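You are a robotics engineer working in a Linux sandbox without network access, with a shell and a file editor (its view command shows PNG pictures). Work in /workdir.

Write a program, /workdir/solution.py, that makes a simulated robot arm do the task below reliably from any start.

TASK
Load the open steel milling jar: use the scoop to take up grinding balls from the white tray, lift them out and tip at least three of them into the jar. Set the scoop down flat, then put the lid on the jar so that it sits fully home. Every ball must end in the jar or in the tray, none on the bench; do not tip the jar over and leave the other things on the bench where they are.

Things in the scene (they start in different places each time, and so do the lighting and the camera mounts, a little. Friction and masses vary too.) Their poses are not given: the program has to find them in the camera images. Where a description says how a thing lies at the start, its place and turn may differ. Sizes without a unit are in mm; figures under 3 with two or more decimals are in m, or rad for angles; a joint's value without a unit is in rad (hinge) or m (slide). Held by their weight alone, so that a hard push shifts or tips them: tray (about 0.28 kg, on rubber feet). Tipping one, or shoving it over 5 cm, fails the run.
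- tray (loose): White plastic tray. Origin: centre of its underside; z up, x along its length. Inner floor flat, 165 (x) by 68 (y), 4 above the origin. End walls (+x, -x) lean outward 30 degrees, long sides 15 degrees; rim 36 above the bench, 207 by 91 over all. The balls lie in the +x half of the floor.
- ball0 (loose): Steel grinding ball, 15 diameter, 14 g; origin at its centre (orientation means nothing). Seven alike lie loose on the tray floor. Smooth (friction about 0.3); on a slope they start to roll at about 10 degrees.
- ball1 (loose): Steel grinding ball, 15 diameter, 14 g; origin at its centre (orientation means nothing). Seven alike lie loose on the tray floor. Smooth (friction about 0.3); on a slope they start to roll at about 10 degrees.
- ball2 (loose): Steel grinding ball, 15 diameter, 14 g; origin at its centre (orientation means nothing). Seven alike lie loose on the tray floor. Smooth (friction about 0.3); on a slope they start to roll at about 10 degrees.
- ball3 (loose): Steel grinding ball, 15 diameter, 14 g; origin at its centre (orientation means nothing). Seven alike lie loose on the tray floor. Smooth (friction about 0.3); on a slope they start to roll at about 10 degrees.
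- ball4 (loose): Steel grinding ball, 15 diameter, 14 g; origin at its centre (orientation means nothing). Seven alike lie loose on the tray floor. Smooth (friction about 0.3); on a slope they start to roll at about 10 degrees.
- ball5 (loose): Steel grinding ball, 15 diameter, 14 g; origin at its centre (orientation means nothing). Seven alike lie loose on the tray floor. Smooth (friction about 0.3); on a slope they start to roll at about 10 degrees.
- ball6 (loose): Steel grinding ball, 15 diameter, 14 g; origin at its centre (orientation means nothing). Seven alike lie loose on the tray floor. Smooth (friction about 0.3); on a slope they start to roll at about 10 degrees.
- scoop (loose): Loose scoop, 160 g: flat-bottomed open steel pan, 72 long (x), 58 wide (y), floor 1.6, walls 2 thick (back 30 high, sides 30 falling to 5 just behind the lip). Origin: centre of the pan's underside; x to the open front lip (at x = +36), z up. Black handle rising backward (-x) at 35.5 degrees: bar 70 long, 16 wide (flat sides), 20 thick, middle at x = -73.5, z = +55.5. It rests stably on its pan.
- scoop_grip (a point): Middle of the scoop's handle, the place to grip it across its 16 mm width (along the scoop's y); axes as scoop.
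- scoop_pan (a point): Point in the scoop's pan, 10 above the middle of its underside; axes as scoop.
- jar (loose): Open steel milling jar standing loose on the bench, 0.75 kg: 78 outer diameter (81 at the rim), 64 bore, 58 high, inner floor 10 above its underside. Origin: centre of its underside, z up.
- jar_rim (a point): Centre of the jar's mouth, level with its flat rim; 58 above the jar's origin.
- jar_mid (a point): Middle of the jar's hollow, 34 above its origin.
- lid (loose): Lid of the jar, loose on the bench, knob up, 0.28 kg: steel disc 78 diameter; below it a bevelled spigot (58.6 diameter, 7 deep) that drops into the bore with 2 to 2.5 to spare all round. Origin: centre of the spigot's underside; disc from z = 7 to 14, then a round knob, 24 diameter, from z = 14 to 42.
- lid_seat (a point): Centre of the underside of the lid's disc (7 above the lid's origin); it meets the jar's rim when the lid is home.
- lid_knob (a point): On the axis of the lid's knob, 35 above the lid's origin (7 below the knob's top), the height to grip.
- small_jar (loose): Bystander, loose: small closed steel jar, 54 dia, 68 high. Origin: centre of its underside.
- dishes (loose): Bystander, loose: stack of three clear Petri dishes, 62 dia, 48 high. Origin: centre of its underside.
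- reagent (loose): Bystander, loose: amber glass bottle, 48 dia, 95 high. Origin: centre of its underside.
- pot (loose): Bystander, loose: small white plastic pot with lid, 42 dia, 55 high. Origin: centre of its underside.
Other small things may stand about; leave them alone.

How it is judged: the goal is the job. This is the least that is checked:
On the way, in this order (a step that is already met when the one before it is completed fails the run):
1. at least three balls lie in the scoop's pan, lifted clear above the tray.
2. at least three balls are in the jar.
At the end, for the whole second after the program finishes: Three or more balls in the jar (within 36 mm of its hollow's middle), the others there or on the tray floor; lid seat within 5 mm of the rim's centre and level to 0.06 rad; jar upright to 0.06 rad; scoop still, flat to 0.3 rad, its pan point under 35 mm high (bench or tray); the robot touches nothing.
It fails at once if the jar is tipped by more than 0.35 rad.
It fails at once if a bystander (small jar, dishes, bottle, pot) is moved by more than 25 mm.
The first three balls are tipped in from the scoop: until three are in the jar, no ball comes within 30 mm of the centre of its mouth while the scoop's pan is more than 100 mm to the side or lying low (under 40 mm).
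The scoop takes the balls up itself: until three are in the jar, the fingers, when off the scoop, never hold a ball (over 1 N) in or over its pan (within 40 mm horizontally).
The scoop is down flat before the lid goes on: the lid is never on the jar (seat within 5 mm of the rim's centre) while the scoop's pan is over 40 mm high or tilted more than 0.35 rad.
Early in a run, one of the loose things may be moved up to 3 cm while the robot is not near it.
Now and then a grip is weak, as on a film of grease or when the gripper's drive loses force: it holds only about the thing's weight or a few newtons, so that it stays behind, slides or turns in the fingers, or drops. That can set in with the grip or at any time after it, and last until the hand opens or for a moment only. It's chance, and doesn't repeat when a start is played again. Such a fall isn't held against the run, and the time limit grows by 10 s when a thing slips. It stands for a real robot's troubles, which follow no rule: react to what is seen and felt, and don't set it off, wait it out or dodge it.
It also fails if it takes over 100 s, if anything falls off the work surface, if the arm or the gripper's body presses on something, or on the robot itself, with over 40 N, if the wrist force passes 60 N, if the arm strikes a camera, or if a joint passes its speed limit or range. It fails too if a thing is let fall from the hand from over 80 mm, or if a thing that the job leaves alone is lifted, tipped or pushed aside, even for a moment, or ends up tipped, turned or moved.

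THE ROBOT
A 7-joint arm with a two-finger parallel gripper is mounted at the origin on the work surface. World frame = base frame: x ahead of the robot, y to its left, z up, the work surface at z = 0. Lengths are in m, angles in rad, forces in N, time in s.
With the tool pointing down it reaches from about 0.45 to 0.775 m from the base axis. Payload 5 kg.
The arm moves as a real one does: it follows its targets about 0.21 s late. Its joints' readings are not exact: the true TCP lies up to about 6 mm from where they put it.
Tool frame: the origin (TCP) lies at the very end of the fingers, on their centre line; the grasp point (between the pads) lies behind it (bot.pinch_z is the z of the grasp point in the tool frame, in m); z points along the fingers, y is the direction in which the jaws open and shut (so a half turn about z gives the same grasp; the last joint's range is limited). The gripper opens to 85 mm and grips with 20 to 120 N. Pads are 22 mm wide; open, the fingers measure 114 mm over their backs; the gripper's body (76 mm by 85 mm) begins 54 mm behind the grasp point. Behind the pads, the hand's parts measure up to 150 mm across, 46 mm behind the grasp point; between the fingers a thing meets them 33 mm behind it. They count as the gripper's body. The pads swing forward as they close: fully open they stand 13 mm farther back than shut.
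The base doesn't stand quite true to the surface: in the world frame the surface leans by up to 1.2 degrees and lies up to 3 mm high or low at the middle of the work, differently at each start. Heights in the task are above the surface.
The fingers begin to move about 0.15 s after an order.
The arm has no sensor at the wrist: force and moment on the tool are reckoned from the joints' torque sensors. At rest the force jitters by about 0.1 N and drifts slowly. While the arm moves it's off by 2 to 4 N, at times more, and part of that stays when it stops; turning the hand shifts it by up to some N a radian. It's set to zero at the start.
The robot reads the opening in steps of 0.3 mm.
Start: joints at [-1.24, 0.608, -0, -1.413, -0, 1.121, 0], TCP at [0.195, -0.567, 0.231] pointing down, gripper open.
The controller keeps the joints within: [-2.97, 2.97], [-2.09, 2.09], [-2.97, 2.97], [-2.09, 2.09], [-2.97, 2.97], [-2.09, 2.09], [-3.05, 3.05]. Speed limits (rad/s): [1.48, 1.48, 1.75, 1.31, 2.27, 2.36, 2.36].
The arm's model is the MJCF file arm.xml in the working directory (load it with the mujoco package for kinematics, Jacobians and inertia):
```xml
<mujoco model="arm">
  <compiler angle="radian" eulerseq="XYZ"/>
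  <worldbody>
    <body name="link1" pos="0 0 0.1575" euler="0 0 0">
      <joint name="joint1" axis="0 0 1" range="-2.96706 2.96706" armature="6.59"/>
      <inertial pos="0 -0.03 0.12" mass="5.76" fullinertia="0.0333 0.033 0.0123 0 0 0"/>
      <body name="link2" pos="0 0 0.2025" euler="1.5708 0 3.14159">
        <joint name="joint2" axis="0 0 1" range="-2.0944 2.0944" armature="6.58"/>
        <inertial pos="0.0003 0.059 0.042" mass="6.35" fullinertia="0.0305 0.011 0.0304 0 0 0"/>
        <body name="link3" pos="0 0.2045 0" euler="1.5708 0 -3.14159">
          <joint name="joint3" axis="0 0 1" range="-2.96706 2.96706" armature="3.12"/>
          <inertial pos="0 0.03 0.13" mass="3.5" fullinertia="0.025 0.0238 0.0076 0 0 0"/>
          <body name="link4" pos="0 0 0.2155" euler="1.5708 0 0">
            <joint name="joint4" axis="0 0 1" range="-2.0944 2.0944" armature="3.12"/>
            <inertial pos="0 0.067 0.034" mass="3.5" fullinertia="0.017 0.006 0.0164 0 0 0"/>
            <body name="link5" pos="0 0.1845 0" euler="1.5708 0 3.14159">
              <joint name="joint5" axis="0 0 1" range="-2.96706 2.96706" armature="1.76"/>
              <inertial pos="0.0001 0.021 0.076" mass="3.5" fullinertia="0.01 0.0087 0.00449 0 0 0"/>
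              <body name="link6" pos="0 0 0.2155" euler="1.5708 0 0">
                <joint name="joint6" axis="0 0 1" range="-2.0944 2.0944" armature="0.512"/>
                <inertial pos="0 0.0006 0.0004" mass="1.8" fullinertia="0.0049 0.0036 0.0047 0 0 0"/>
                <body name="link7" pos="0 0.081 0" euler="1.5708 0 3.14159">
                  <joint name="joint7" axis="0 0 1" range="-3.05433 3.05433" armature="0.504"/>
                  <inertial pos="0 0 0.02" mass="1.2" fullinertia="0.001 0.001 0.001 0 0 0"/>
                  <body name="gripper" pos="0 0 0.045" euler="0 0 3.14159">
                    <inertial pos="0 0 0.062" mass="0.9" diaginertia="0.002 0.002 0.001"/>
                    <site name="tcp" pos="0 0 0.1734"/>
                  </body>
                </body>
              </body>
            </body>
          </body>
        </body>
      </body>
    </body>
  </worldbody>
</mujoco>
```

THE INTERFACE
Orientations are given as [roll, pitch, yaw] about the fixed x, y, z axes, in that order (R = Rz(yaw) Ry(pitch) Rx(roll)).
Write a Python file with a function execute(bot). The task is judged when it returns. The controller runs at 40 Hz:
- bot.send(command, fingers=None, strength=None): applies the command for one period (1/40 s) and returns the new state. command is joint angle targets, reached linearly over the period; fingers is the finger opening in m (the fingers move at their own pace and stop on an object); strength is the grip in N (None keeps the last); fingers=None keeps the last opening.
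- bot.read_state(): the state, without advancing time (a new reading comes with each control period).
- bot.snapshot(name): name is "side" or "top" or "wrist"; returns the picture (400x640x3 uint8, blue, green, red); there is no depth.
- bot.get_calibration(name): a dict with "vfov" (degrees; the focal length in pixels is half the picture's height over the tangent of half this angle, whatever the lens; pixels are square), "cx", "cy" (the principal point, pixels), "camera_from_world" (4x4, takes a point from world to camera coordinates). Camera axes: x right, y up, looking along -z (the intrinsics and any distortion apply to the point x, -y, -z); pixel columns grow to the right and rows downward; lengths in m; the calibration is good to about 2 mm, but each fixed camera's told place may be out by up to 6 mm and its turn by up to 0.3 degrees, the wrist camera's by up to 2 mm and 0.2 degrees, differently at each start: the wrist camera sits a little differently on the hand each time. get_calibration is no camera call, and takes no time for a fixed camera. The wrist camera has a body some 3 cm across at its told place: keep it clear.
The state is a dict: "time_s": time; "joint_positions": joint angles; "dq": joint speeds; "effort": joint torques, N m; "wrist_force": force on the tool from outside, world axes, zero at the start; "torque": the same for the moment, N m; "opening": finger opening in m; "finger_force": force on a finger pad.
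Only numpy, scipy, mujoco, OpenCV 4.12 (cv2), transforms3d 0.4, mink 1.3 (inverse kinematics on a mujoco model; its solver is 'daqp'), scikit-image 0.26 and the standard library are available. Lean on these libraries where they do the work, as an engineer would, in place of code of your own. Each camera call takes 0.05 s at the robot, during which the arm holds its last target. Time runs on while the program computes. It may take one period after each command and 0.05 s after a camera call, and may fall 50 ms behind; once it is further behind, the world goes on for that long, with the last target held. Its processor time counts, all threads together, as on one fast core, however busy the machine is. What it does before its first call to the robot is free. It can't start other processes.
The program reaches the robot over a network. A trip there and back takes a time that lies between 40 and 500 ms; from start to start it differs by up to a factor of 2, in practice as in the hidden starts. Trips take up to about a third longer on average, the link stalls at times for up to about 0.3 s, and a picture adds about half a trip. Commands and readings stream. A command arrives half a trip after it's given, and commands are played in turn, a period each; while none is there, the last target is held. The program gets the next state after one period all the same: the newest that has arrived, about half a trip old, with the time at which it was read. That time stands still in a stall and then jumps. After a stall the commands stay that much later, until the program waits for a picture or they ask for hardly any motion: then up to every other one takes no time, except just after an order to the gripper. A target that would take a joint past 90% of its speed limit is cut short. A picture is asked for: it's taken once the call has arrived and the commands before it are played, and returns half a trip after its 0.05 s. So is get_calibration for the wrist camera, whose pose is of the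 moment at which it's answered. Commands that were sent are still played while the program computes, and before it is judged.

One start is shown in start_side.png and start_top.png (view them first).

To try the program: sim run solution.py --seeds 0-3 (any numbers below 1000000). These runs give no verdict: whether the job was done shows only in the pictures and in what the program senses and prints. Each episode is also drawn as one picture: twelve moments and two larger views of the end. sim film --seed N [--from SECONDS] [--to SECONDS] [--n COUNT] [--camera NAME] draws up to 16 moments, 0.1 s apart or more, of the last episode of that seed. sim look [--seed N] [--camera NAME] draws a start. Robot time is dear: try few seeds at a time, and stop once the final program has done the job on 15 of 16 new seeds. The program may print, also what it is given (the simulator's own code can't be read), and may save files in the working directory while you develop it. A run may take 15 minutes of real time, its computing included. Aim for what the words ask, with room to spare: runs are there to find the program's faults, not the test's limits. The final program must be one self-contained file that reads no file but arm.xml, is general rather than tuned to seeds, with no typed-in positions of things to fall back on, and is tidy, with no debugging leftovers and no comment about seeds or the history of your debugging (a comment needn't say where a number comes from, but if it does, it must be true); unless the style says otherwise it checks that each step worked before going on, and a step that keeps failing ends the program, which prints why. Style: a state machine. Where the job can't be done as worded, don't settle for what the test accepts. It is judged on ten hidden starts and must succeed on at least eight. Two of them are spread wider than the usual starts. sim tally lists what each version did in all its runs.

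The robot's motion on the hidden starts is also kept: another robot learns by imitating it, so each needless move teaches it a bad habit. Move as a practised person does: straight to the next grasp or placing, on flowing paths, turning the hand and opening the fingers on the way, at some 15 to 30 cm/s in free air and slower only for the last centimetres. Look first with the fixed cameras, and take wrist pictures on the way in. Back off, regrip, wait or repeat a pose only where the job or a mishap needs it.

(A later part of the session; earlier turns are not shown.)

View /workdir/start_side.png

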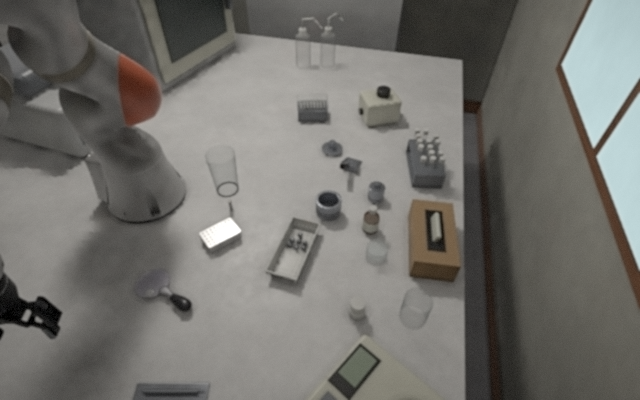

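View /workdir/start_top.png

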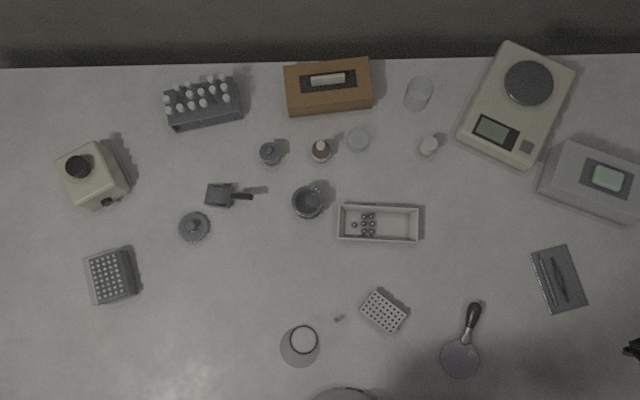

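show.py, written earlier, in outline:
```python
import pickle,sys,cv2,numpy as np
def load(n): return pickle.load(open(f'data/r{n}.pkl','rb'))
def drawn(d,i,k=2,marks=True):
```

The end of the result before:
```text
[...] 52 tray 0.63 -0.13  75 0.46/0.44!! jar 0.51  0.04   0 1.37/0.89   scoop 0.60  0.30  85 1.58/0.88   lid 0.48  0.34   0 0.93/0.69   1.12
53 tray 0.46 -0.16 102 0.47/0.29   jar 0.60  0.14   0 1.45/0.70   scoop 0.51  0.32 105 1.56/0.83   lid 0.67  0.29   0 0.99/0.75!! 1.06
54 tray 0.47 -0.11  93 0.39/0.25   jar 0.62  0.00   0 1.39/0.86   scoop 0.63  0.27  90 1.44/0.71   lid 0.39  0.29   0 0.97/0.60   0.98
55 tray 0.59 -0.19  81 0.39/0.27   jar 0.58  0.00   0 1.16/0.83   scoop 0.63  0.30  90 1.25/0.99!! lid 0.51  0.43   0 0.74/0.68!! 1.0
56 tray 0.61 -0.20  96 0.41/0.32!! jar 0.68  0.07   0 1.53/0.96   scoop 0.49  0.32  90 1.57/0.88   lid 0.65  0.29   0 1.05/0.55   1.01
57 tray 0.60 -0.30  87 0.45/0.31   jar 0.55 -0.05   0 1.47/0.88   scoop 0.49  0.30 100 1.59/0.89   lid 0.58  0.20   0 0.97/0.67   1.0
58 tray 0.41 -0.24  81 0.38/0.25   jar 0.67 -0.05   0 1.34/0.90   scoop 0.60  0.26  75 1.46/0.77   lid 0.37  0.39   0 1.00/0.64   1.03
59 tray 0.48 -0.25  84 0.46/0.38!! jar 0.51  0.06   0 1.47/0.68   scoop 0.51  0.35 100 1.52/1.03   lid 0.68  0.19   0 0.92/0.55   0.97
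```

```bash
cd /workdir && cat > t_top2.py <<'EOF'
from show import *
import io,contextlib,types
d=load(28);cal=pickle.load(open('data/p0_0.pkl','rb'))['top'][1]
cfg=mink.Configuration(mujoco.MjModel.from_xml_path('arm.xml'));cfg.update(d['pics'][0][2]['joint_positions'])
out=[];rows=[]
for s in range(60):
    im=cv2.imread(f'looks/top_{s}.png');v=View(im,cal)
    j=[*cfg.data.xpos[1:],cfg.get_transform_frame_to_world('tcp','site').translation()];g=ring(105,0,n=12)[:,:3]
    for a,b in zip(j,j[1:]): v.hide(np.vstack([a+g,b+g]))
    J=Job.__new__(Job);J.arm=types.SimpleNamespace(overview=lambda:v,state={'time_s':0});J.strays=[]
    f=io.StringIO()
    with contextlib.redirect_stdout(f): J.survey()
    L=f.getvalue().splitlines();m=[sorted(eval(l))[::-1] for l in L if l.startswith('[')];q=[float(l.split()[1]) for l in L if l.startswith('   ')]
    rows.append([x[0]-x[1] for x in m]+q)
    big=cv2.resize(im,None,fx=2,fy=2)
    for S,T in((TRAY,J.tray),(JAR,J.jar),(SCOOP,J.scoop),(LID,J.lid)):
        for p in v.project(apply(T,S.outline(apply(inv(T),v.eye))[:,:3])): cv2.circle(big,tuple(np.round(p*2+.5).astype(int)),2,(0,0,255),-1)
    cv2.circle(big,tuple((v.project(apply(J.tray,(.095,0,.036)))*2).astype(int)),8,(255,0,0),-1)
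    out.append(cv2.resize(big[220:680,240:1040],None,fx=.4,fy=.4,interpolation=cv2.INTER_AREA))
R=np.array(rows);print(np.sort(R,0)[:4].round(2),R.argmin(0))
cv2.imwrite('m.png',np.vstack([np.hstack(out[i*6:i*6+6]) for i in range(10)]))
EOF
python t_top2.py
```

View /workdir/m.png

```text
[[0.01 0.48 0.21 0.16 0.53 0.9  0.63 0.77]
 [0.01 0.51 0.3  0.22 0.56 0.91 0.72 0.77]
 [0.02 0.53 0.33 0.26 0.58 0.91 0.72 0.77]
 [0.03 0.55 0.33 0.29 0.58 0.92 0.73 0.78]] [25 41 32 50  4 43 55  8]
```

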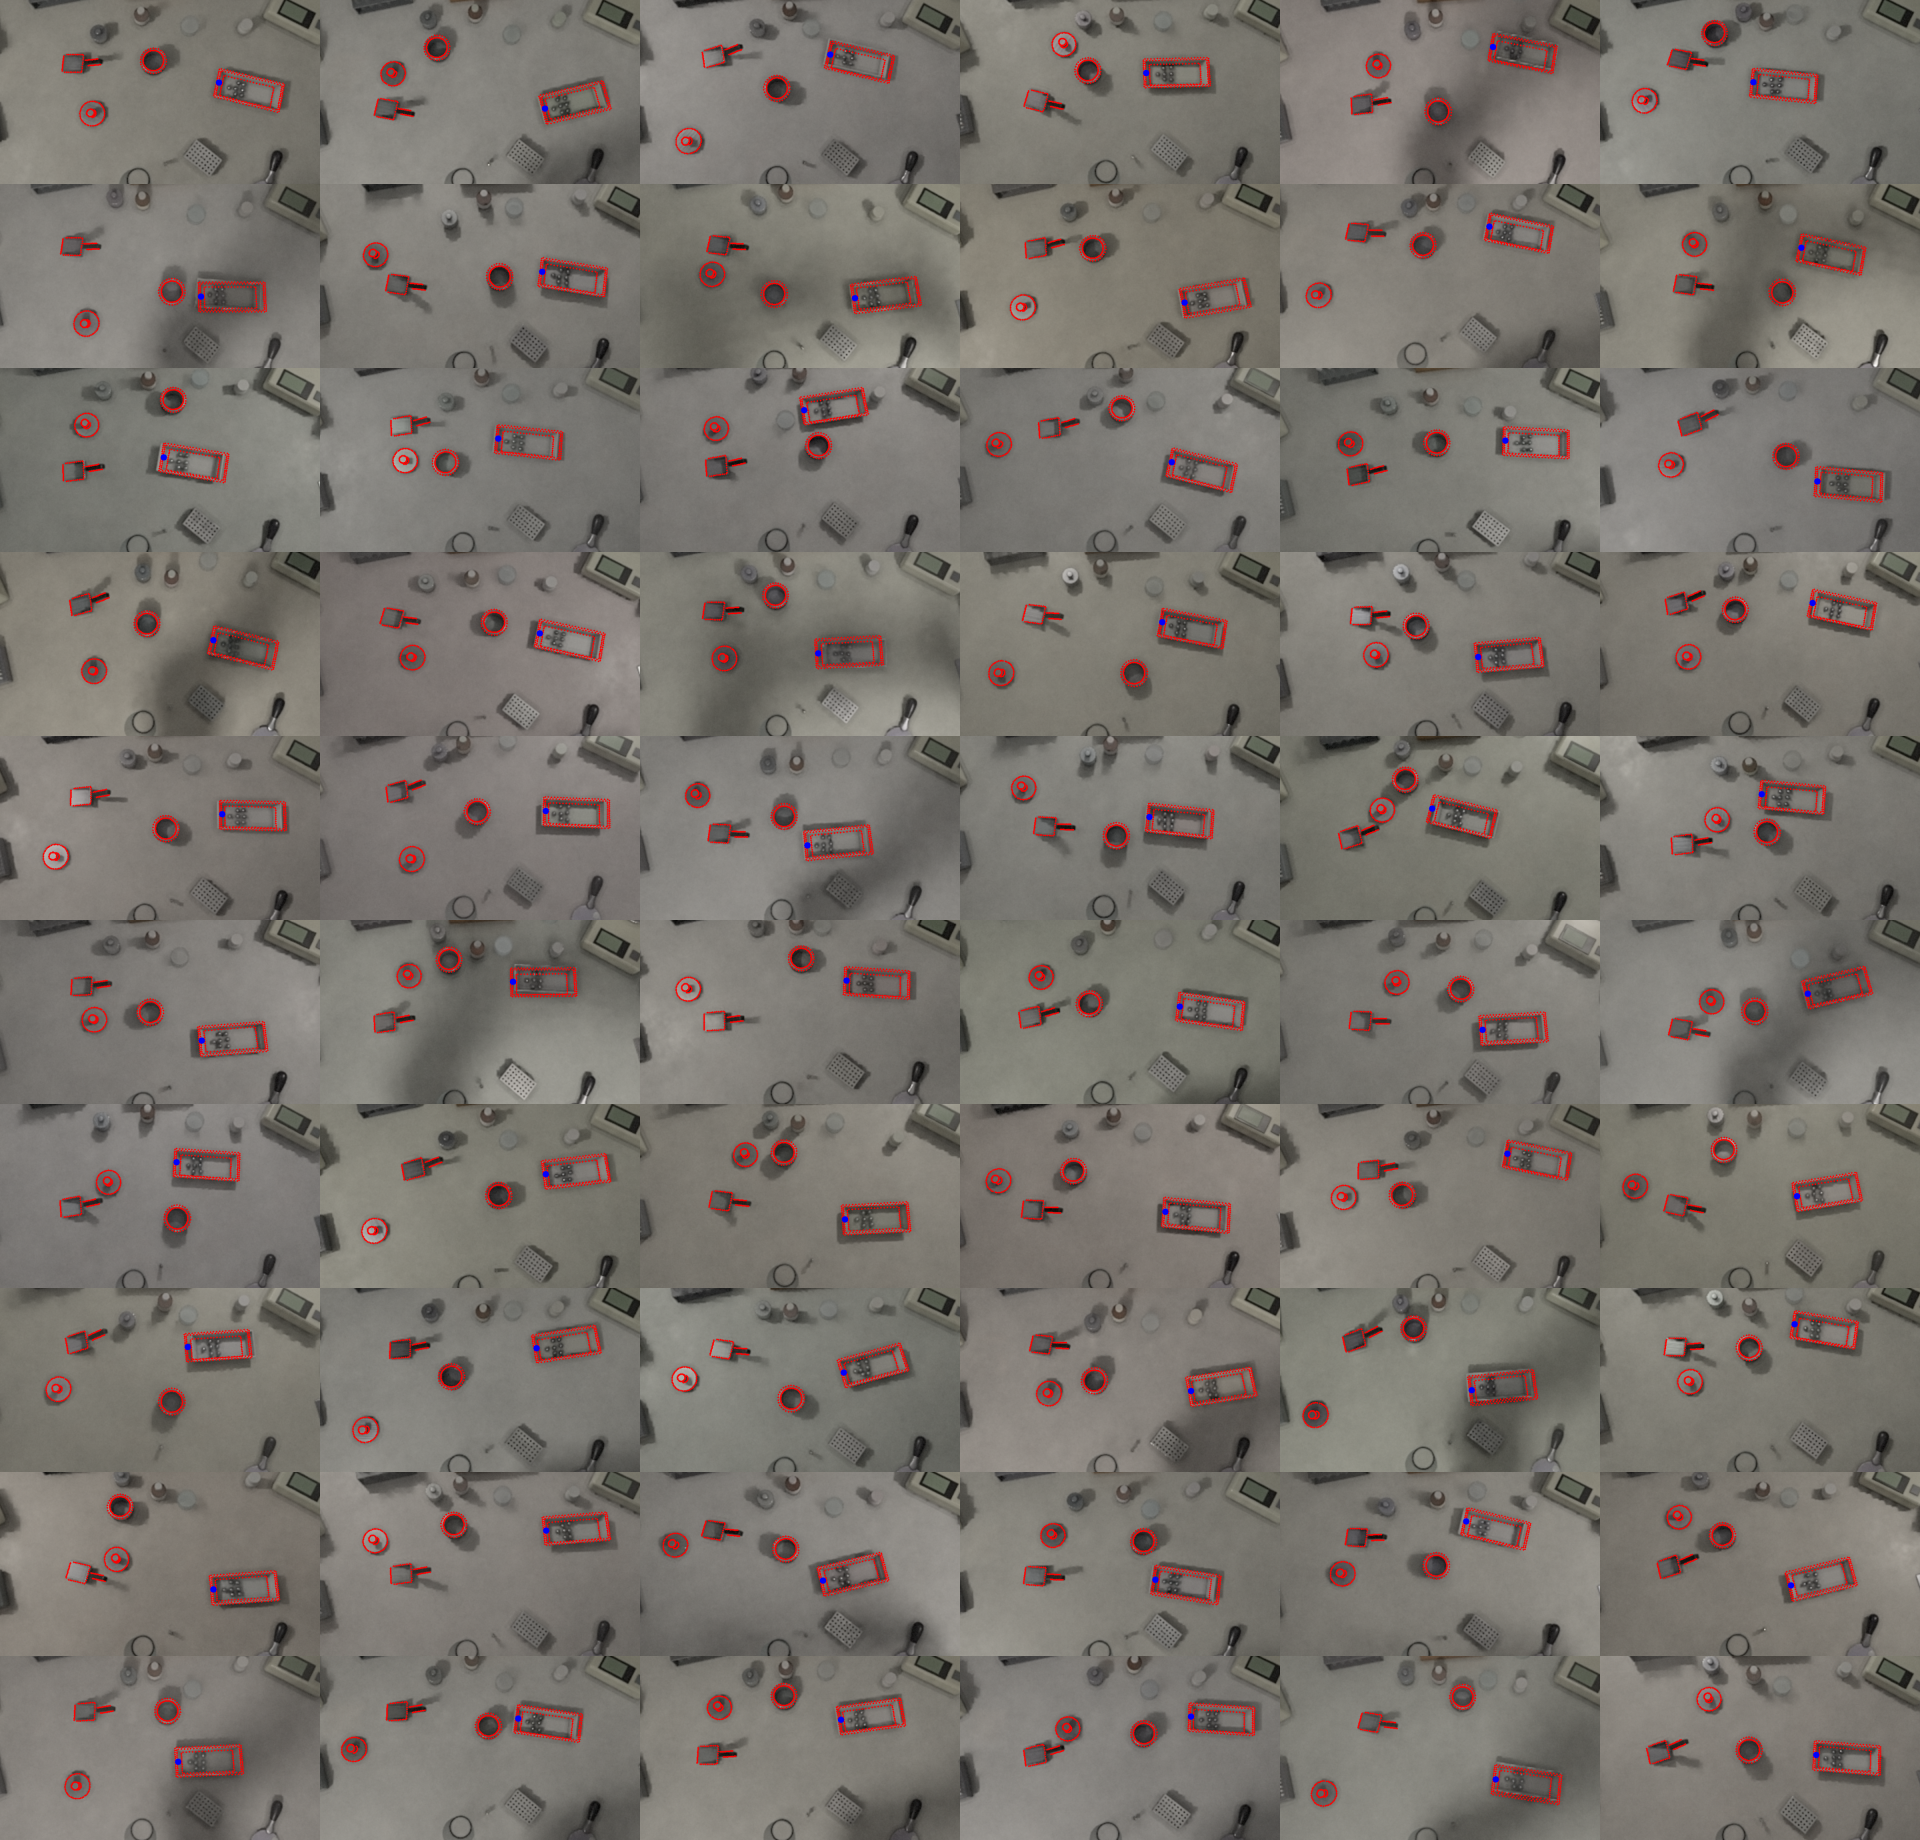

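```bash
cd /workdir && cat > mk.sh <<'EOF'
cat vis.py arm.py job.py > build.py
grep -v '#DBG' build.py | python -c "
import sys,re
print(re.sub(r'\n{4,}','\n\n\n',sys.stdin.read()),end='')" > solution.py
EOF
bash mk.sh; python -m pyflakes solution.py 2>&1 | head; awk 'length>120{print FILENAME": "FNR": "length}' solution.py; grep -n "the job$" solution.py; sed -n '/^# -* the job/,$p' solution.py | head -400
```

```bash
cd /workdir && sed -n '/^# -* the job/,$p' solution.py | tail -n +401
```

```text
solution.py: 244: 125
solution.py: 319: 123
solution.py: 1082: 127
solution.py: 1084: 123
solution.py: 1119: 131
solution.py: 1204: 121
solution.py: 1254: 123
solution.py: 1317: 121
589:# ---------------------------------------------------------------- the job
917:    # ------------------------------------------------------------ the steps of the job
# ---------------------------------------------------------------- the job

LIP = pose((36 * MM, 0, 0))                                # in the scoop's frame
PAN_HULL = np.array([(x, y, z) for y in (-29, 29) for x, z in ((36, 0), (36, 5), (-37, 31), (-37, 0))]) * MM
HANDLE_HULL = np.array([on_handle(a, y, b) for a in (-40, 35) for y in (-8, 8) for b in (-10, 10)]) * MM
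TRAY_HULL = np.vstack([rectangle(207, 91, 36), rectangle(170, 72, 0)])[:, :3]
JAR_HULL = np.vstack([ring(41, 0), ring(41, 58)])[:, :3]
DISC_HULL = np.vstack([ring(39, 7), ring(39, 14)])[:, :3]
BALL_HULL = np.vstack([ring(7.5, z, n=6) for z in (-5, 5)])[:, :3]
FINGERTIPS = np.array([(-11, 0, -18.7), (11, 0, -18.7)]) * MM    # in the hand's frame, when shut
PAN_LOAD = rectangle(56, 42, 9)[:, :3]                     # where the centres of balls lie in the pan
JAR_LOAD = ring(26, 17.5)[:, :3]
LID_GRIP = pose((0, 0, 41 * MM))                           # keeps the fingertips off the disc
TRAY_FLOOR, TRAY_END, JAR_RIM, LID_HOME = 4, 82.5, 58, 51  # mm
CLEAR = 0.125                                              # height at which a carried thing clears everything
HAND_CLEAR = 0.135                                         # the same for the empty hand
CARRY_PITCH = -17                                          # degrees: keeps the balls at the back of the pan
OPEN, PINCH = 44 * MM, 28 * MM                             # openings for the scoop or lid, and for a ball
SCOOP_STRENGTH, LIGHT_STRENGTH = 50, 20                    # N
NEEDED = 3
GOOD_FIT = 0.5
REACH = 0.34, 0.84                                         # distances from the base at which to look for things


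class Failed(Exception):
    """The job cannot go on."""


class Dropped(Exception):
    """The fingers have closed on nothing."""


class Stirred(Exception):
    """The force on the pads has changed: the carried thing may have moved in the fingers."""


class Slipping(Exception):
    """The scoop has turned or slid too far in the fingers, or they have lost their force on it."""


def scoop_grip(lean, along=0, above=5):
    """The hand's pose in the scoop's frame, high enough that the handle's end stays off the palm."""
    return at(pose(on_handle(along, 0, 0) * MM, pitch=-lean), 0, above)


def jaws(opening):
    """Points that fill the fingers, their links and the room between them, in the hand's frame."""
    layers = ((11, 8, -18.7), (11, 12, 0), (15, 20, 18), (19.5, 32, 40))
    return np.array([(x * half_width, y * (opening / MM / 2 + back), z) for half_width, back, z in layers
                     for x in (-1, 0, 1) for y in np.linspace(-1, 1, 7)]) * MM


def resting(T, pitch):
    """The scoop pitched about its lip or heel, with that edge at the height of T."""
    pitched = pose(pitch=pitch)
    return upright(T) @ raised(pitched, -apply(pitched, PAN_HULL)[:, 2].min())


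class Job:
    """A state machine: each state is a method that does one step, checks it and returns the next state."""

    def __init__(self, bot):
        self.arm = Arm(bot)
        self.tray = self.jar = self.scoop = self.lid = None    # poses in the world
        self.scoop_rest = None      # where the scoop lay at first: a free place to put it back
        self.scoop_down = True      # it lies flat, out of the way
        self.grip = None            # the hand's pose on the scoop, as it was gripped
        self.held = None            # the carried thing's pose in the hand
        self.doubt = 0.0            # how far that may be out, once the thing has slipped
        self.pad_force = None       # as it was when the carried thing was lifted or last seen
        self.grip_height = 0.0
        self.last_felt = None       # where the carried thing was when the pads last pressed on it
        self.if_dropped = self.if_stirred = None               # states that see to the carried thing
        self.bench_points = {}      # points of the bench under things seen close up or touched
        self.clutter = None         # points covered by the things to leave alone
        self.overviews = []         # top pictures from before any ball was moved
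        self.load = self.in_jar = self.strokes = 0
        self.may_have_spilt = False
        self.strays = []            # places where balls seem to lie on the bench
        self.stranded = 0           # balls on the bench that the fingers cannot get at

    def run(self):
        visits = Counter()
        state = self.survey
        while state:
            visits[state] += 1
            if visits[state] > (14 if state == self.return_ball else 5):
                raise Failed(f"{state.__name__} keeps failing")
            self.say(state.__name__.replace("_", " "))
            try:
                state = state()
            except Stirred:
                self.say("  something moved in the fingers")
                state = self.if_stirred
            except Slipping:
                self.say("  the scoop is slipping")
                self.may_have_spilt |= self.load > 0
                state = self.lay_scoop_down
            except Dropped:
                self.say("  it has slipped out of the fingers")
                self.may_have_spilt |= self.load > 0
                state = self.if_dropped
        if self.stranded:
            raise Failed(f"the lid is on, but {self.stranded} spilt balls lie where the fingers cannot get at them")
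        self.say(f"done: {self.in_jar} balls in the jar, lid home")

    def next_step(self):
        """What to do next, with the hand empty."""
        if self.may_have_spilt:
            return self.take_stock
        if self.strays:
            return self.return_ball
        if self.in_jar < NEEDED or not self.scoop_down:
            return self.pick_scoop
        return self.pick_lid

    def say(self, text):
        print(f"{self.arm.state['time_s']:5.1f} s  {text}")

    # ------------------------------------------------------------ knowing the scene

    def bench_height(self, place):
        """Height of the bench, from a nearly level plane through the points known so far."""
        def terms(p):
            return np.array([4 * MM, (p[0] - 0.55) * 0.7 * DEG, p[1] * 0.7 * DEG])

        points = np.reshape(list(self.bench_points.values()), (-1, 3))
        rows = np.reshape([terms(p) for p in points], (-1, 3)) / (1.5 * MM)
        return terms(place) @ np.linalg.solve(rows.T @ rows + np.eye(3), rows.T @ points[:, 2] / (1.5 * MM))

    def on_bench(self, T):
        return pose((*T[:2, 3], self.bench_height(T[:3, 3])), heading(T))

    def detect(self, view, shape, yaws, taken):
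        """The best match for a thing anywhere in reach, away from the places already taken."""
        places, scores, turns = view.search(shape, np.array([0.54, 0, 0]), (0.29, 0.57), yaws, 3 * MM)
        radii = np.hypot(places[..., 0], places[..., 1])
        scores[(radii < REACH[0]) | (radii > REACH[1])] = -1
        for T in taken:
            scores[np.linalg.norm(places - T[:3, 3], axis=2) < 60 * MM] = -1
        matches = []
        for _ in range(3):
            best = np.unravel_index(scores.argmax(), scores.shape)
            T, quality = view.fit(shape, pose(places[best], turns[best]), spread(4 * MM, 0, 0, 3 * DEG), (2, 1.5))
            merit = scores[best] + 0.5 * quality + (abs(self.ball_end(view, T)) if shape is TRAY else 0)
            matches.append((merit, T, quality))
            scores[np.linalg.norm(places - places[best], axis=2) < 25 * MM] = -1
        return max(matches, key=lambda match: match[0])[1:]

    @staticmethod
    def ball_end(view, tray):
        """How much more speckled the +x half of the tray's floor is than the other."""
        half = np.mgrid[10:70:2, -24:25:2, 10:11].transpose(1, 2, 3, 0)[:, :, 0] * MM
        ahead, behind = (np.diff(view.sample(view.tone, view.project(apply(tray, half * (side, 1, 1)))), axis=0).std()
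                         for side in (1, -1))
        return np.clip(3 * (ahead - behind), -0.3, 0.3)

    def hulls(self, with_scoop=True):
        hulls = [apply(self.tray, TRAY_HULL), apply(self.jar, JAR_HULL), apply(self.lid, DISC_HULL)]
        return hulls + [apply(self.scoop, hull) for hull in (PAN_HULL, HANDLE_HULL) if with_scoop]

    def hide_things(self, view, margin):
        for hull in self.hulls():
            view.hide(hull, margin)
        return view

    def jar_is_open(self, view):
        """The open jar is as wide as the lid, but darker inside its rim."""
        jar, _ = view.locate(JAR, self.jar, 15 * MM, height=MM)
        rim, bore = (view.sample(view.tone, view.project(apply(jar, ring(r, JAR_RIM)[:, :3]))) for r in (35.5, 29))
        return np.median(rim - bore) > 0.18

    def find_clutter(self, view):
        tint, black = view.contrast
        detail = cv2.blur(np.abs(view.tone - cv2.medianBlur(view.tone, 5)), (5, 5))
        occupied = ndimage.binary_opening((tint > 0.9) | (black > 0.7) | (detail > 0.04), np.ones((3, 3)))
        for spot in self.strays:
            view.hide(spot[None], 6)
        occupied &= self.hide_things(view, 5).clear > 0
        self.clutter = view.on_plane(np.argwhere(occupied[::2, ::2])[:, ::-1] * 2, 0.05)[:, :2]

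    def find_strays(self, view):
        """Note the balls on the bench. The things are found afresh in this picture, to mask them closely."""
        for shape, T, hulls in ((TRAY, self.tray, [TRAY_HULL]), (JAR, self.jar, [JAR_HULL]),
                                (LID, self.lid, [DISC_HULL]), (SCOOP, self.scoop, [PAN_HULL, HANDLE_HULL])):
            reach = (40 if shape is LID else 15) * MM
            seen, quality = view.locate(shape, T, reach, height=MM)
            # Only after a spill is it worth going to look at what may be a thing's shadow.
            margin = 2 if self.may_have_spilt else 7
            if quality < GOOD_FIT:
                seen, margin = T, margin + round(reach * view.focal / view.eye[2])
            for hull in hulls:
                view.hide(apply(seen, hull), margin)
        spots = view.on_plane(view.new_balls(self.overviews), BALL_RADIUS)
        self.strays = [spot for spot in spots if 0.28 < np.hypot(*spot[:2]) < 0.92]

    def hindrance(self, hands, body, hulls):
        """For each pose of the hand: how short of room its body's points are, and whether it is out of reach."""
        points = np.array([apply(hand, body) for hand in hands])
        gaps = [cKDTree(self.clutter).query(points[..., :2], distance_upper_bound=0.1)[0] - 12 * MM]
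        for hull in hulls:
            if np.linalg.norm(hull - hands[0][:3, 3], axis=1).min() < 0.12:
                planes = ConvexHull(hull).equations
                gaps.append((points @ planes[:, :3].T + planes[:, 3]).max(axis=2))
        awkward = [not self.arm.in_reach(hand) or abs(wrap(heading(hand) - bearing(hand))) > 2.7 for hand in hands]
        return np.maximum(0, 1 - np.min(gaps, axis=2) / (4 * MM)).sum(axis=0) + 10 * np.array(awkward)

    def freest_turn(self, T, hand_in_place, body, hulls):
        """Turn a pose about its own z, as little as may be from the hand's heading, to give the hand room."""
        turns = np.arange(-90, 91, 10) * DEG
        options = [T @ pose(yaw=heading(self.arm.target) - heading(T) + turn) for turn in turns]
        return options[np.argmin(np.abs(turns) + self.hindrance([T @ hand_in_place for T in options], body, hulls))]

    def aimed(self, T, frame, point, row):
        """Shift a frame's pose along its heading until the wrist camera has a point in a given row."""
        eye = T @ inv(frame) @ inv(self.arm.camera_from_hand)
        ray = eye[:3, :3] @ (0, (self.arm.lens["cy"] - row) / focal_length(self.arm.lens), -1)
        miss = point - eye[:3, 3] - ray * (point[2] - eye[2, 3]) / ray[2]
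        ahead = upright(T)[:3, 0]
        return pose(ahead * (ahead @ miss)) @ T

    # ------------------------------------------------------------ moving and holding

    def reach_to(self, hand):
        """Take the empty hand to a pose above the things, first drawing it out from among them."""
        start = self.arm.target
        climb = HAND_CLEAR - start[2, 3]
        legs = [(start @ pose(climb * UP), CARRY)] if climb > 15 * MM else []
        self.arm.set_fingers(OPEN)
        self.arm.move(legs + [(hand, FAST)], blend=0.6)

    def look_down_on(self, place, height):
        """A wrist picture from above a place, with the hand leaning if it is very near or far."""
        hand = self.aimed(pose((*place[:2], height), heading(self.arm.target)), np.eye(4), place, 130)
        pivot = pose(place, bearing(hand))
        leaning = (at(pivot, 0, 0, lean) @ inv(pivot) @ hand for lean in (0, 8, -8, 16, -16, 25, -25))
        self.reach_to(next(filter(self.arm.in_reach, leaning), hand))
        return self.arm.look()

    def close_on(self, held, strength, if_dropped, if_stirred=None):
        self.held, self.doubt, self.if_dropped, self.if_stirred = held, 0.0, if_dropped, if_stirred
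        self.pad_force, self.grip_height, self.last_felt = None, self.arm.target[2, 3], self.arm.target @ held
        self.arm.set_fingers(0, strength)
        self.arm.hold()

    def release(self, opening=OPEN):
        self.held = None
        self.arm.set_fingers(opening)
        self.arm.wait_for_fingers()

    def check_present(self, leg=None):
        if self.arm.state["opening"] < 8 * MM:
            raise Dropped
        if self.arm.state["finger_force"] > 0.3:
            self.last_felt = self.arm.hand @ self.held

    def check_hold(self, leg=None):
        self.check_present()
        if self.arm.strength == SCOOP_STRENGTH and self.arm.state["finger_force"] < 0.4 * SCOOP_STRENGTH:
            raise Slipping

    def check_steady(self, leg=None):
        """In free air the force on the pads stays as it is, unless the thing moves between them."""
        self.check_hold()
        force = self.arm.state["finger_force"]
        if self.pad_force is None:
            if self.arm.hand[2, 3] > self.grip_height + 8 * MM:
                self.pad_force = force
        elif abs(force - self.pad_force) > 0.25:
            raise Stirred

    def look_at_held(self):
        view = self.arm.look()
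        self.check_present()
        self.pad_force = self.arm.state["finger_force"]
        return view

    def carry(self, legs, frame=np.eye(4), blend=BLEND):
        self.arm.move(legs, self.held @ frame, self.check_hold, blend)

    @staticmethod
    def climb(start, end):
        """Legs that lift a thing from among its neighbours and bend toward the end, up to carrying height."""
        offset = (end - start)[:3, 3] * (1, 1, 0)
        ahead = pose(offset * min(0.5, 0.02 / np.linalg.norm(offset)))
        steps = ((0.07, start), (CLEAR, ahead @ start))
        return [(raised(T, z - start[2, 3]), CARRY) for z, T in steps if z > start[2, 3] + 15 * MM]

    def measure_scoop(self, view):
        """Update the scoop's pose in the hand and count its load. Returns whether it was found.

        Its distance from the camera shows poorly, so a slip is looked for only if the lip or the
        end of the handle has left its place, and only among those that weight or a push can cause."""
        hand, sigma = self.arm.hand, spread(1.5 * MM, 0.4 * MM, 0.3 * DEG, DEG)
        scoop, found = view.fit(SCOOP, hand @ self.held, sigma, (3, 2))[0], True
        slid = view.step_across(apply(scoop, handle_end(apply(inv(scoop), view.eye), -33)[:, :3])) < 0.22
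        if slid or view.step_across(apply(scoop, LIP_EDGE[:, :3])) < 0.025:
            poses, costs = [], []
            for turn in np.r_[-14:12:0.7, 12:80:1.5] if slid else np.r_[-14:14:0.7]:
                across, down = ((0, -2, 2, -5, 5), range(0, 25 if turn > -0.5 else 1, 3)) if slid else ([0], [0])
                slides = np.array([(x, 0, -z) for x in across for z in down])
                poses.append(shifted_poses(pose(pitch=turn * DEG) @ self.held, slides * MM))
                costs.append(0.01 * np.minimum(abs(turn) + np.linalg.norm(slides, axis=1), 5))
            scoop = view.best_of(SCOOP, hand @ np.vstack(poses), np.concatenate(costs))
            scoop, quality = view.fit(SCOOP, scoop, sigma, (3, 2))
            found = quality > 0.45
            if np.linalg.norm(((scoop - hand @ self.held) @ LIP)[:3, 3]) > 2 * MM:
                self.doubt = 8 * MM
        self.held = inv(hand) @ scoop
        load = len(view.balls(apply(scoop, PAN_LOAD)))
        self.may_have_spilt |= load < self.load
        self.load = load
        return found

    def look_with_scoop(self):
        """Take a wrist picture and check the scoop in the hand, which is then masked out."""
        view = self.look_at_held()
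        self.check_hold()
        found = self.measure_scoop(view)
        # Scraping the tray needs a sound grip; pouring and putting down can make do with a shifted one.
        most_turn, most_slide = (9 * DEG, 10 * MM) if self.use_scoop() == self.enter_tray else (25 * DEG, 26 * MM)
        slip = self.grip @ self.held
        if not found or tilt_of(slip) > most_turn or np.linalg.norm(apply(slip, SCOOP_GRIP) - SCOOP_GRIP) > most_slide:
            raise Slipping
        view.hide(apply(self.arm.hand @ self.held, PAN_HULL), 2)
        view.hide(apply(self.arm.hand @ self.held, HANDLE_HULL))
        return view

    # ------------------------------------------------------------ the steps of the job

    def survey(self):
        view = self.arm.overview()
        found = []
        for name, shape, yaws in (("tray", TRAY, np.arange(0, 180, 3)), ("jar", JAR, np.zeros(1)),
                                  ("scoop", SCOOP, np.arange(0, 360, 5)), ("lid", LID, np.zeros(1))):
            T, quality = self.detect(view, shape, yaws * DEG, found)
            if quality < 0.35:
                self.say(f"  cannot make out the {name}")
                return self.survey
            found.append(T)
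        self.tray, self.jar, self.scoop, self.lid = found
        if self.ball_end(view, self.tray) < 0:
            self.tray = self.tray @ pose(yaw=np.pi)

        self.overviews = [deepcopy(view)]
        self.find_clutter(view)
        return self.pick_scoop

    def scoop_grasp(self, scoop):
        """The hand's pose on the handle. Leaning back lets the camera see past the lip, but takes more reach."""
        stroke = [at(self.tray, -6, 0, 4), at(self.tray, 76, 30, CARRY_PITCH), at(self.tray, 25, 125)]
        for lean in np.array([15, 10, 5, 0]) * DEG:
            if all(self.arm.in_reach(lip @ inv(LIP) @ scoop_grip(lean)) for lip in stroke):
                break
        lean = min(lean, 25 * DEG + pitch_of(scoop))
        grasps = [scoop @ scoop_grip(lean, *place) for place in ((0, 5), (12, 5), (20, 8), (27, 11))]
        grasps = [raised(T, max(0, self.bench_height(T[:3, 3]) + 28 * MM - T[2, 3])) for T in grasps]
        if self.scoop_rest is None:
            return grasps[0]
        # A scoop that has fallen beside something may have to be taken nearer the end of its handle.
        return grasps[np.argmin(self.hindrance(grasps, jaws(OPEN), self.hulls(False)) + 0.3 * np.arange(4))]

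    def pick_scoop(self):
        """Go to the scoop and see it close up."""
        self.reach_to(self.scoop_grasp(self.scoop) @ pose(85 * MM * UP))
        scoop, quality = self.arm.look().locate(SCOOP, self.scoop, 45 * MM, 20 * DEG,
                                                tilt=(0.3 if self.scoop_down else 4) * DEG)
        if quality < 0.6:
            return self.find_scoop
        self.scoop = scoop
        return self.grip_scoop

    def grip_scoop(self):
        scoop = self.scoop
        grasp = self.scoop_grasp(scoop)
        self.grip = inv(scoop) @ grasp
        above = apply(inv(grasp), self.arm.target[:3, 3])[2] > 35 * MM
        self.arm.move(([(grasp @ pose(35 * MM * UP), 0.15)] if above else []) + [(grasp, 0.07)])
        self.close_on(inv(self.grip), SCOOP_STRENGTH, self.find_scoop, self.check_scoop)
        if self.scoop_rest is None:
            self.scoop_rest, self.bench_points["scoop"] = scoop, scoop[:3, 3]
            # While the fingers close, see whether the tray is still where it was.
            self.overviews.append(self.arm.overview())
            tray, quality = self.overviews[-1].locate(TRAY, self.tray, 40 * MM, 10 * DEG, height=MM)
            if quality > GOOD_FIT and apart(tray, self.tray) > 8 * MM:
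                self.tray = self.on_bench(tray)
        if not 12 * MM < self.arm.wait_for_fingers() < 19 * MM:
            self.say("  the fingers are not on the handle alone")
            self.release()
            return self.find_scoop
        self.scoop_down, self.load = False, 0

        if pitch_of(scoop) < -25 * DEG:    # it lay on its back: it has to be put flat and gripped afresh
            self.carry([(raised(scoop, 0.07), CARRY)])
            return self.lay_scoop_down
        if not self.strokes:
            return self.enter_tray
        self.carry([(at(upright(scoop), 0, 75, CARRY_PITCH), CARRY)])    # there may be balls in the pan
        return self.check_scoop
```

```text
    def check_scoop(self):
        self.look_with_scoop()
        return self.use_scoop()

    def use_scoop(self):
        """What to do next, with the scoop in the hand."""
        if self.load and self.load + self.in_jar >= NEEDED:
            return self.pour
        return self.park_scoop if self.in_jar >= NEEDED or self.may_have_spilt or self.strays else self.enter_tray

    def enter_tray(self):
        """Look at the tray past the scoop, then lower the lip onto its floor behind the balls."""
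        tray = self.on_bench(self.tray)
        for aside, leeway in ((-12, 22 * MM), (-70, 50 * MM)):
            over = self.aimed(at(tray, 0, CLEAR / MM, CARRY_PITCH if self.load else 0, aside),
                              self.held @ LIP, at(tray, 103, 36)[:3, 3], 32)
            self.arm.move(self.climb(self.arm.target @ self.held @ LIP, over) + [(over, FAST)], self.held @ LIP,
                          self.check_hold if self.strokes else self.check_steady, 0.7)
            seen, quality = self.look_with_scoop().locate(TRAY, tray, 40 * MM, 8 * DEG)
            if quality > GOOD_FIT and apart(seen, tray) < leeway:
                break
        else:
            raise Failed("cannot make out the tray from the wrist")
        self.tray = tray = upright(seen)

        # Once the balls have been stirred they may lie anywhere, so go in steeply, farther back.
        x, pitch = (-45, 35) if self.strokes else (-6, 5)
        self.arm.lower([(at(tray, x + 4, 48, pitch), CARRY), (at(tray, x, TRAY_FLOOR + 6, pitch), NEAR),
                        (at(tray, x, TRAY_FLOOR - 7, pitch), FEEL)], self.held @ LIP,
                       self.check_hold if self.load else self.check_steady)
        self.bench_points.setdefault("tray", (self.arm.target @ self.held @ LIP)[:3, 3] - (TRAY_FLOOR + 1) * MM * UP)
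        self.load = 0
        return self.scoop_balls

    def scoop_balls(self):
        """Run the lip along the floor into the end wall, then tip the pan back and lift.

        The lip leaves the wall early, so that it doesn't run balls up the corners and over the rim."""
        tray = self.tray
        lip = inv(tray) @ self.arm.target @ self.held @ LIP
        slope = (self.bench_height(apply(tray, (0.1, 0, 0))) - self.bench_height(tray[:3, 3])) / 0.1

        def on_floor(x, pitch, rise=0):
            return at(tray, x, min(lip[2, 3] / MM, TRAY_FLOOR + 3) + slope * (x - lip[0, 3] / MM) + rise, pitch)

        legs = [(on_floor(0, 16), 0.08), (on_floor(35, 5), 0.08)] if self.strokes else []
        self.strokes += 1
        self.carry(legs + [(on_floor(55, 4), NEAR), (on_floor(TRAY_END, 4), 0.045),
                           (on_floor(TRAY_END + 10 * np.tan(30 * DEG), -6, 10), 0.04),
                           (on_floor(TRAY_END - 6, CARRY_PITCH, 28), 0.045),
                           (on_floor(TRAY_END - 6, CARRY_PITCH, 55), 0.08),
                           (on_floor(TRAY_END - 6, CARRY_PITCH, 115), 0.16)], LIP)
        self.look_with_scoop()
        self.say(f"  {self.load} balls in the pan")
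        if self.use_scoop() == self.enter_tray:    # too few: see whether some have gone astray
            self.find_strays(self.arm.overview())
        return self.use_scoop()

    def pour(self):
        jar = self.on_bench(self.jar)
        hand_over_jar = at(np.eye(4), -45, 130, CARRY_PITCH) @ inv(self.held @ LIP)
        yaw = heading(self.freest_turn(jar, hand_over_jar, apply(self.held, rectangle(70, 60, 0)[:, :3]), []))
        for _ in range(3):
            jar = upright(jar, yaw)
            over = self.aimed(at(jar, 0, JAR_RIM + 72, CARRY_PITCH), self.held @ LIP, at(jar, 40, JAR_RIM)[:3, 3], 26)
            self.carry(self.climb(self.arm.target @ self.held @ LIP, over) + [(over, CARRY)], LIP, 0.7)
            seen, quality = self.look_with_scoop().locate(JAR, jar, 45 * MM, height=3 * MM)
            if quality > 0.65 or (quality > 0.4 and apart(seen, jar) < 15 * MM):
                break
            jar = self.on_bench(seen)
        else:
            raise Failed("cannot make out the jar from the wrist")
        self.jar = jar = upright(seen, yaw)
        self.bench_points["jar"] = jar[:3, 3]

        poured, spilt_before = self.load, self.may_have_spilt
        self.may_have_spilt = True    # until the balls are seen in the jar
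        self.arm.move([(at(jar, -15, JAR_RIM + 22, -2), NEAR), (at(jar, -12, JAR_RIM + 7, 8), FINE),
                       (at(jar, -12, JAR_RIM + 7, 20), 0.02), (at(jar, -14, JAR_RIM + 7, 30), 0.03)],
                      self.held @ LIP, lambda leg: self.check_steady() if leg == 0 else self.check_hold())
        view = self.look_with_scoop()
        if self.load:    # a ball has stuck: tip further
            self.carry([(at(jar, -14, JAR_RIM + 7, 42), 0.04)], LIP)
            view = self.look_with_scoop()
        self.in_jar += poured - self.load
        seen = len(view.balls(apply(jar, JAR_LOAD), 0.55))
        self.say(f"  {poured - self.load} tipped in, {seen} to be seen past the lip")
        self.may_have_spilt = spilt_before or seen == 0
        return self.park_scoop

    def park_scoop(self):
        rest, start = self.scoop_rest, self.arm.target @ self.held
        carried = resting(rest, CARRY_PITCH * DEG if self.load else 0)
        away = pose((*(start + 0.1 * (rest - start))[:2, 3], CLEAR), heading(start), (pitch_of(start) + pitch_of(carried)) / 2)
        touched = self.arm.lower([(away, CARRY), (raised(carried, 0.1), FAST), (raised(carried, 0.035), CARRY),
                                  (raised(rest, 4.5 * MM + self.doubt), 0.06), (raised(rest, -2 * MM - self.doubt), FEEL)],
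                                 self.held, self.check_steady)
        self.scoop = self.arm.target @ self.held
        self.arm.set_fingers(OPEN)
        self.arm.hold()
        self.find_strays(self.arm.overview())
        self.release()
        if not touched or abs(self.scoop[2, 3] - rest[2, 3]) > 3 * MM:
            return self.check_scoop_down
        self.scoop_down, self.load = True, 0    # it met the bench just where a flat scoop should
        return self.next_step()

    def check_scoop_down(self):
        scoop, quality = self.arm.look().locate(SCOOP, self.scoop_rest, 20 * MM, 6 * DEG, height=MM)
        if quality < 0.6:
            return self.find_scoop
        self.scoop, self.scoop_down, self.load = scoop, True, 0
        return self.after_seeing_scoop()

    def after_seeing_scoop(self):
        """The next step. If that is to take the scoop and the hand is over it, no second look is needed."""
        step = self.next_step()
        near = apart(self.arm.target, self.scoop_grasp(self.scoop)) < 45 * MM and self.arm.target[2, 3] < 0.16
        return self.grip_scoop if step == self.pick_scoop and near else step

    def lid_grasp(self, lid):
        """The hand's pose on the knob, turned so that the fingers keep clear of the lid's neighbours."""
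        return self.freest_turn(lid, LID_GRIP, jaws(OPEN + 10 * MM), self.hulls()) @ LID_GRIP

    def pick_lid(self):
        """Go to the lid and see it from nearly straight above, where its height hardly matters to its place."""
        on_bench = self.lid[2, 3] < self.bench_height(self.lid[:3, 3]) + 10 * MM
        expected = self.on_bench(self.lid) if on_bench else self.lid
        over = raised(upright(self.lid_grasp(expected)), 0.095)
        self.reach_to(self.aimed(over, np.eye(4), at(expected, 0, 14)[:3, 3], 145))
        lid, quality = self.arm.look().locate(LID, expected, 45 * MM, 0, *((2 * MM, 0.3 * DEG) if on_bench else (3 * MM, 4 * DEG)))
        if quality < 0.45:
            return self.find_lid
        self.lid = lid
        return self.grip_lid

    def grip_lid(self):
        grasp = self.lid_grasp(self.lid)
        self.arm.move([(grasp @ pose(62 * MM * UP), CARRY), (grasp @ pose(20 * MM * UP), 0.15), (grasp, 0.06)])
        self.close_on(inv(LID_GRIP), LIGHT_STRENGTH, self.find_lid, self.seat_lid)
        if not 18 * MM < self.arm.wait_for_fingers() < 27 * MM:
            self.say("  the fingers are not on the knob")
            self.release()
            return self.find_lid
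        return self.seat_lid

    def seat_lid(self):
        """Carry the lid over the jar, measure both in one picture, and lower the spigot into the bore."""
        start = self.arm.target @ self.held
        jar = upright(self.on_bench(self.jar), heading(start))
        lift = [(raised(upright(start), 0.105 - start[2, 3]), CARRY)] if start[2, 3] < 0.1 else []
        self.carry(lift + [(raised(jar, CLEAR), FAST)], blend=0.6)
        view = self.look_at_held()
        hand = self.arm.hand
        slides = np.outer(np.r_[0:-19:-1, 1:8] * MM, UP)
        lid = view.best_of(LID, hand @ shifted_poses(self.held, slides), np.minimum(0.05, 10 * np.abs(slides[:, 2])))
        lid, quality = view.fit(LID, lid, spread(0.5 * MM, 3 * MM, 0.3 * DEG, 0) * (1, 3, 1, 1, 1, 1), (4, 3, 2))
        self.held = pose((inv(hand) @ lid)[:3, 3])
        view.hide(apply(lid, DISC_HULL), 2)
        seen, quality = view.fit(JAR, jar, spread(2 * MM, 0.3 * MM, 0.2 * DEG, 0), (6, 4, 2))
        if quality < GOOD_FIT:
            seen, quality = view.locate(JAR, jar, 35 * MM, height=MM)
            if quality > GOOD_FIT and apart(seen, jar) > 6 * MM:
                self.say("  the jar has been moved")
                self.jar = seen
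                return self.seat_lid
        self.jar = jar = upright(seen if quality > GOOD_FIT else jar)

        self.arm.lower([(at(jar, 0, LID_HOME + 30), 0.15), (at(jar, 0, LID_HOME + 10), FINE),
                        (at(jar, 0, LID_HOME + 2.5), FEEL)], self.held, self.check_steady)
        self.release()
        return self.check_lid

    def check_lid(self):
        """A lid whose spigot has caught on the rim lies off centre and tilted."""
        home = at(self.jar, 0, LID_HOME)
        view = self.look_down_on(at(home, 0, 14)[:3, 3], home[2, 3] + 0.115)
        self.lid, quality = view.locate(LID, home, 35 * MM, height=2 * MM, tilt=4 * DEG)
        if quality < 0.45 or self.jar_is_open(view):
            return self.find_lid
        if apart(self.lid, home) < 4.5 * MM and tilt_of(self.lid) < 4 * DEG:
            return None
        self.say("  the lid is not home")
        self.lid = raised(self.lid, 4 * MM)
        return self.pick_lid

    # ------------------------------------------------------------ putting mishaps right

    def lay_scoop_down(self):
        """Put a scoop that hangs askew back in its place, lip first, to grip it afresh."""
        self.measure_scoop(self.look_at_held())
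        scoop = self.arm.hand @ self.held
        if abs(pitch_of(scoop)) < 20 * DEG and scoop[2, 3] < self.bench_height(scoop[:3, 3]) + 25 * MM:
            self.scoop = upright(scoop)    # it is as good as down already
            self.release()
            return self.check_scoop_down if apart(scoop, self.scoop_rest) < 15 * MM else self.find_scoop

        rest = self.scoop_rest @ LIP
        hand_pitch = np.clip(-pitch_of(self.held), -30 * DEG, 30 * DEG)

        def hand_at(droop, height, tip=0.0):
            heel = max(0, -73 * MM * np.sin(droop + tip))
            place = raised(rest, height + heel) @ pose(pitch=droop + tip) @ inv(self.held @ LIP)
            return pose(place[:3, 3], heading(rest), hand_pitch + tip)

        droop = pitch_of(self.held) + hand_pitch
        tip = CARRY_PITCH * DEG if self.load else 0.0
        start, over = self.arm.target, hand_at(droop, 0.025, tip)
        legs = [(over, CARRY)]
        if apart(start, over) > 0.12:
            high = hand_at(droop, 0.105, tip)
            legs = [(raised(start, max(0.001, high[2, 3] - start[2, 3])), CARRY), (high, CARRY)] + legs
        self.arm.move(legs, until=self.check_present)
        self.measure_scoop(self.look_at_held())
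        droop = pitch_of(self.held) + hand_pitch
        self.arm.lower([(hand_at(share * droop, 8 * MM), FINE if share == 1 else NEAR) for share in np.linspace(1, 0, 6)]
                       + [(hand_at(0, -6 * MM), FEEL)], np.eye(4))
        self.release()
        self.scoop = self.scoop_rest
        return self.check_scoop_down

    def recover(self, shape, last_seen, guesses, turn):
        """Look for a thing that has left the hand: from above where it was lost, else over the whole bench.

        guesses(place) lists ways it may lie, the likeliest first, each with how far its height and tilt may be out."""
        lost = last_seen
        if self.held is not None:    # it flies on a little after leaving the fingers
            lost = pose(0.3 * (self.arm.hand @ self.held - self.last_felt)[:3, 3]) @ self.last_felt
        lost = self.on_bench(lost)
        height, reach = (HAND_CLEAR, 0.06) if apart(lost, last_seen) < 30 * MM else (0.19, 0.12)
        self.held = None
        for attempt in range(2):
            if attempt:
                yaws = np.arange(0, 2 * turn + 1e-6, 5 * DEG)
                lost = self.on_bench(self.detect(self.overview_unhindered(), shape, yaws, [self.jar])[0])
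            view = self.look_down_on(lost[:3, 3], height)
            if self.jar_is_open(view):
                view.hide(apply(self.jar, JAR_HULL))
            matches = [view.locate(shape, guess, reach, turn, *leeway) for guess, *leeway in guesses(lost)]
            found, quality = matches[np.argmax([match[1] - 0.1 * (i > 0) for i, match in enumerate(matches)])]
            if quality > 0.58:
                return found
        return None

    def find_scoop(self):
        def guesses(place):
            return [(resting(place, pitch * DEG), 6 * MM, (4 if pitch else 1) * DEG) for pitch in (0, -43, -15, 15)]

        scoop = self.recover(SCOOP, self.scoop, guesses, np.pi)
        if scoop is None:
            raise Failed("the scoop is lost, or lies so that its handle cannot be gripped")
        self.scoop, self.load = scoop, 0
        self.scoop_down = tilt_of(scoop) < 6 * DEG and abs(scoop[2, 3] - self.bench_height(scoop[:3, 3])) < 9 * MM
        return self.after_seeing_scoop()

    def find_lid(self):
        def guesses(place):
            on_jar = [(at(self.jar, 0, LID_HOME + 4), 3 * MM, 5 * DEG)] if apart(place, self.jar) < 0.12 else []
            return [(place, 2 * MM, 0.3 * DEG), (raised(place, 15 * MM), 8 * MM, 8 * DEG)] + on_jar

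        self.lid = self.recover(LID, self.lid, guesses, 0)
        if self.lid is None:
            raise Failed("the lid is lost, or lies so that its knob cannot be gripped")
        if apart(self.lid, self.jar) < 45 * MM:
            return self.check_lid
        return self.grip_lid if apart(self.arm.target, self.lid) < 0.09 and self.arm.target[2, 3] < 0.16 else self.pick_lid

    def overview_unhindered(self):
        """Swing the arm out of the top camera's way and take a picture."""
        hand = self.arm.target
        self.reach_to(pose((0.27, np.copysign(0.48, hand[1, 3]), 0.24), heading(hand)))
        self.arm.hold(0.1)
        return self.arm.overview()

    def take_stock(self):
        """After a spill: count the balls in the jar and find those on the bench."""
        view = self.look_down_on(at(self.jar, 0, JAR_RIM)[:3, 3], 0.15)
        jar, quality = view.locate(JAR, self.on_bench(self.jar), 45 * MM)
        if quality > GOOD_FIT:
            self.jar = jar
        seen = len(view.balls(apply(self.jar, JAR_LOAD), 0.6))
        self.in_jar = max(seen, self.in_jar) if seen else 0
        view = self.overview_unhindered()
        self.find_strays(view)
        self.find_clutter(view)
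        self.may_have_spilt, self.stranded = False, 0
        self.say(f"  {self.in_jar} balls in the jar, {len(self.strays)} places to clear on the bench")
        return self.next_step()

    def ball_grasp(self, ball, others):
        """The best pose of the hand on a ball, and its cost. Leaning the hand, and taking the ball
        near the edge of the pads, serves for balls that lie against something or very near or far."""
        hands, costs = [], []
        for turn in np.arange(-90, 91, 15) * DEG:
            for lean, aside in ((0, 0), (0, 6), (0, -6), (12, 5), (-12, -5), (22, -5), (-22, 5)):
                hand = at(at(pose(ball, heading(self.arm.target) + turn), 0, 0, lean), aside, 14)
                hands.append(raised(hand, ball[2] - BALL_RADIUS + 1.5 * MM - apply(hand, FINGERTIPS)[:, 2].min()))
                costs.append(0.3 * abs(turn) + abs(lean) / 30 + abs(aside) / 15)
        costs = costs + self.hindrance(hands, jaws(PINCH), self.hulls() + [BALL_HULL + other for other in others])
        return hands[costs.argmin()], costs.min()

    def return_ball(self):
        """Pick one ball off the bench and put it back in the tray."""
        spot = min(self.strays, key=lambda place: np.linalg.norm(place - self.arm.target[:3, 3]))
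        spot = np.r_[spot[:2], self.bench_height(spot) + BALL_RADIUS]
        view = self.hide_things(self.look_down_on(spot, HAND_CLEAR), 1)
        balls = list(view.on_plane(view.balls(ring(40, 0)[:, :3] + spot, 0.33, on_light=True), spot[2]))
        self.strays = [place for place in self.strays if np.linalg.norm((place - spot)[:2]) > 25 * MM
                       and all(np.linalg.norm((place - ball)[:2]) > 12 * MM for ball in balls)]
        if not balls:
            return self.next_step()
        grasps = [self.ball_grasp(ball, [other for other in balls if other is not ball]) for ball in balls]
        easiest = np.argmin([cost for _, cost in grasps])
        grasp, cost = grasps[easiest]
        if cost > 4:
            self.stranded += len(balls)
            return self.next_step()

        self.arm.set_fingers(PINCH)
        self.arm.lower([(raised(grasp, 0.07), FAST), (raised(grasp, 0.022), 0.15), (raised(grasp, 3 * MM), FINE),
                        (grasp, FEEL)], np.eye(4))
        self.close_on(np.eye(4), LIGHT_STRENGTH, self.take_stock)
        self.strays += balls
        if not 8 * MM < self.arm.wait_for_fingers() < 18 * MM:
            self.release(PINCH)
            return self.return_ball
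        del self.strays[easiest - len(balls)]
        drop = at(upright(self.tray), 20 + 15 * (len(self.strays) % 3), TRAY_FLOOR + 33)
        self.carry([(raised(grasp, 0.105), FAST), (raised(drop, 0.085), FAST), (raised(drop, 0.03), FAST), (drop, 0.15)])
        self.release(24 * MM)
        return self.next_step()


def execute(bot):
    try:
        Job(bot).run()
    except Failed as reason:
        print(f"Stopped: {reason}.")
```

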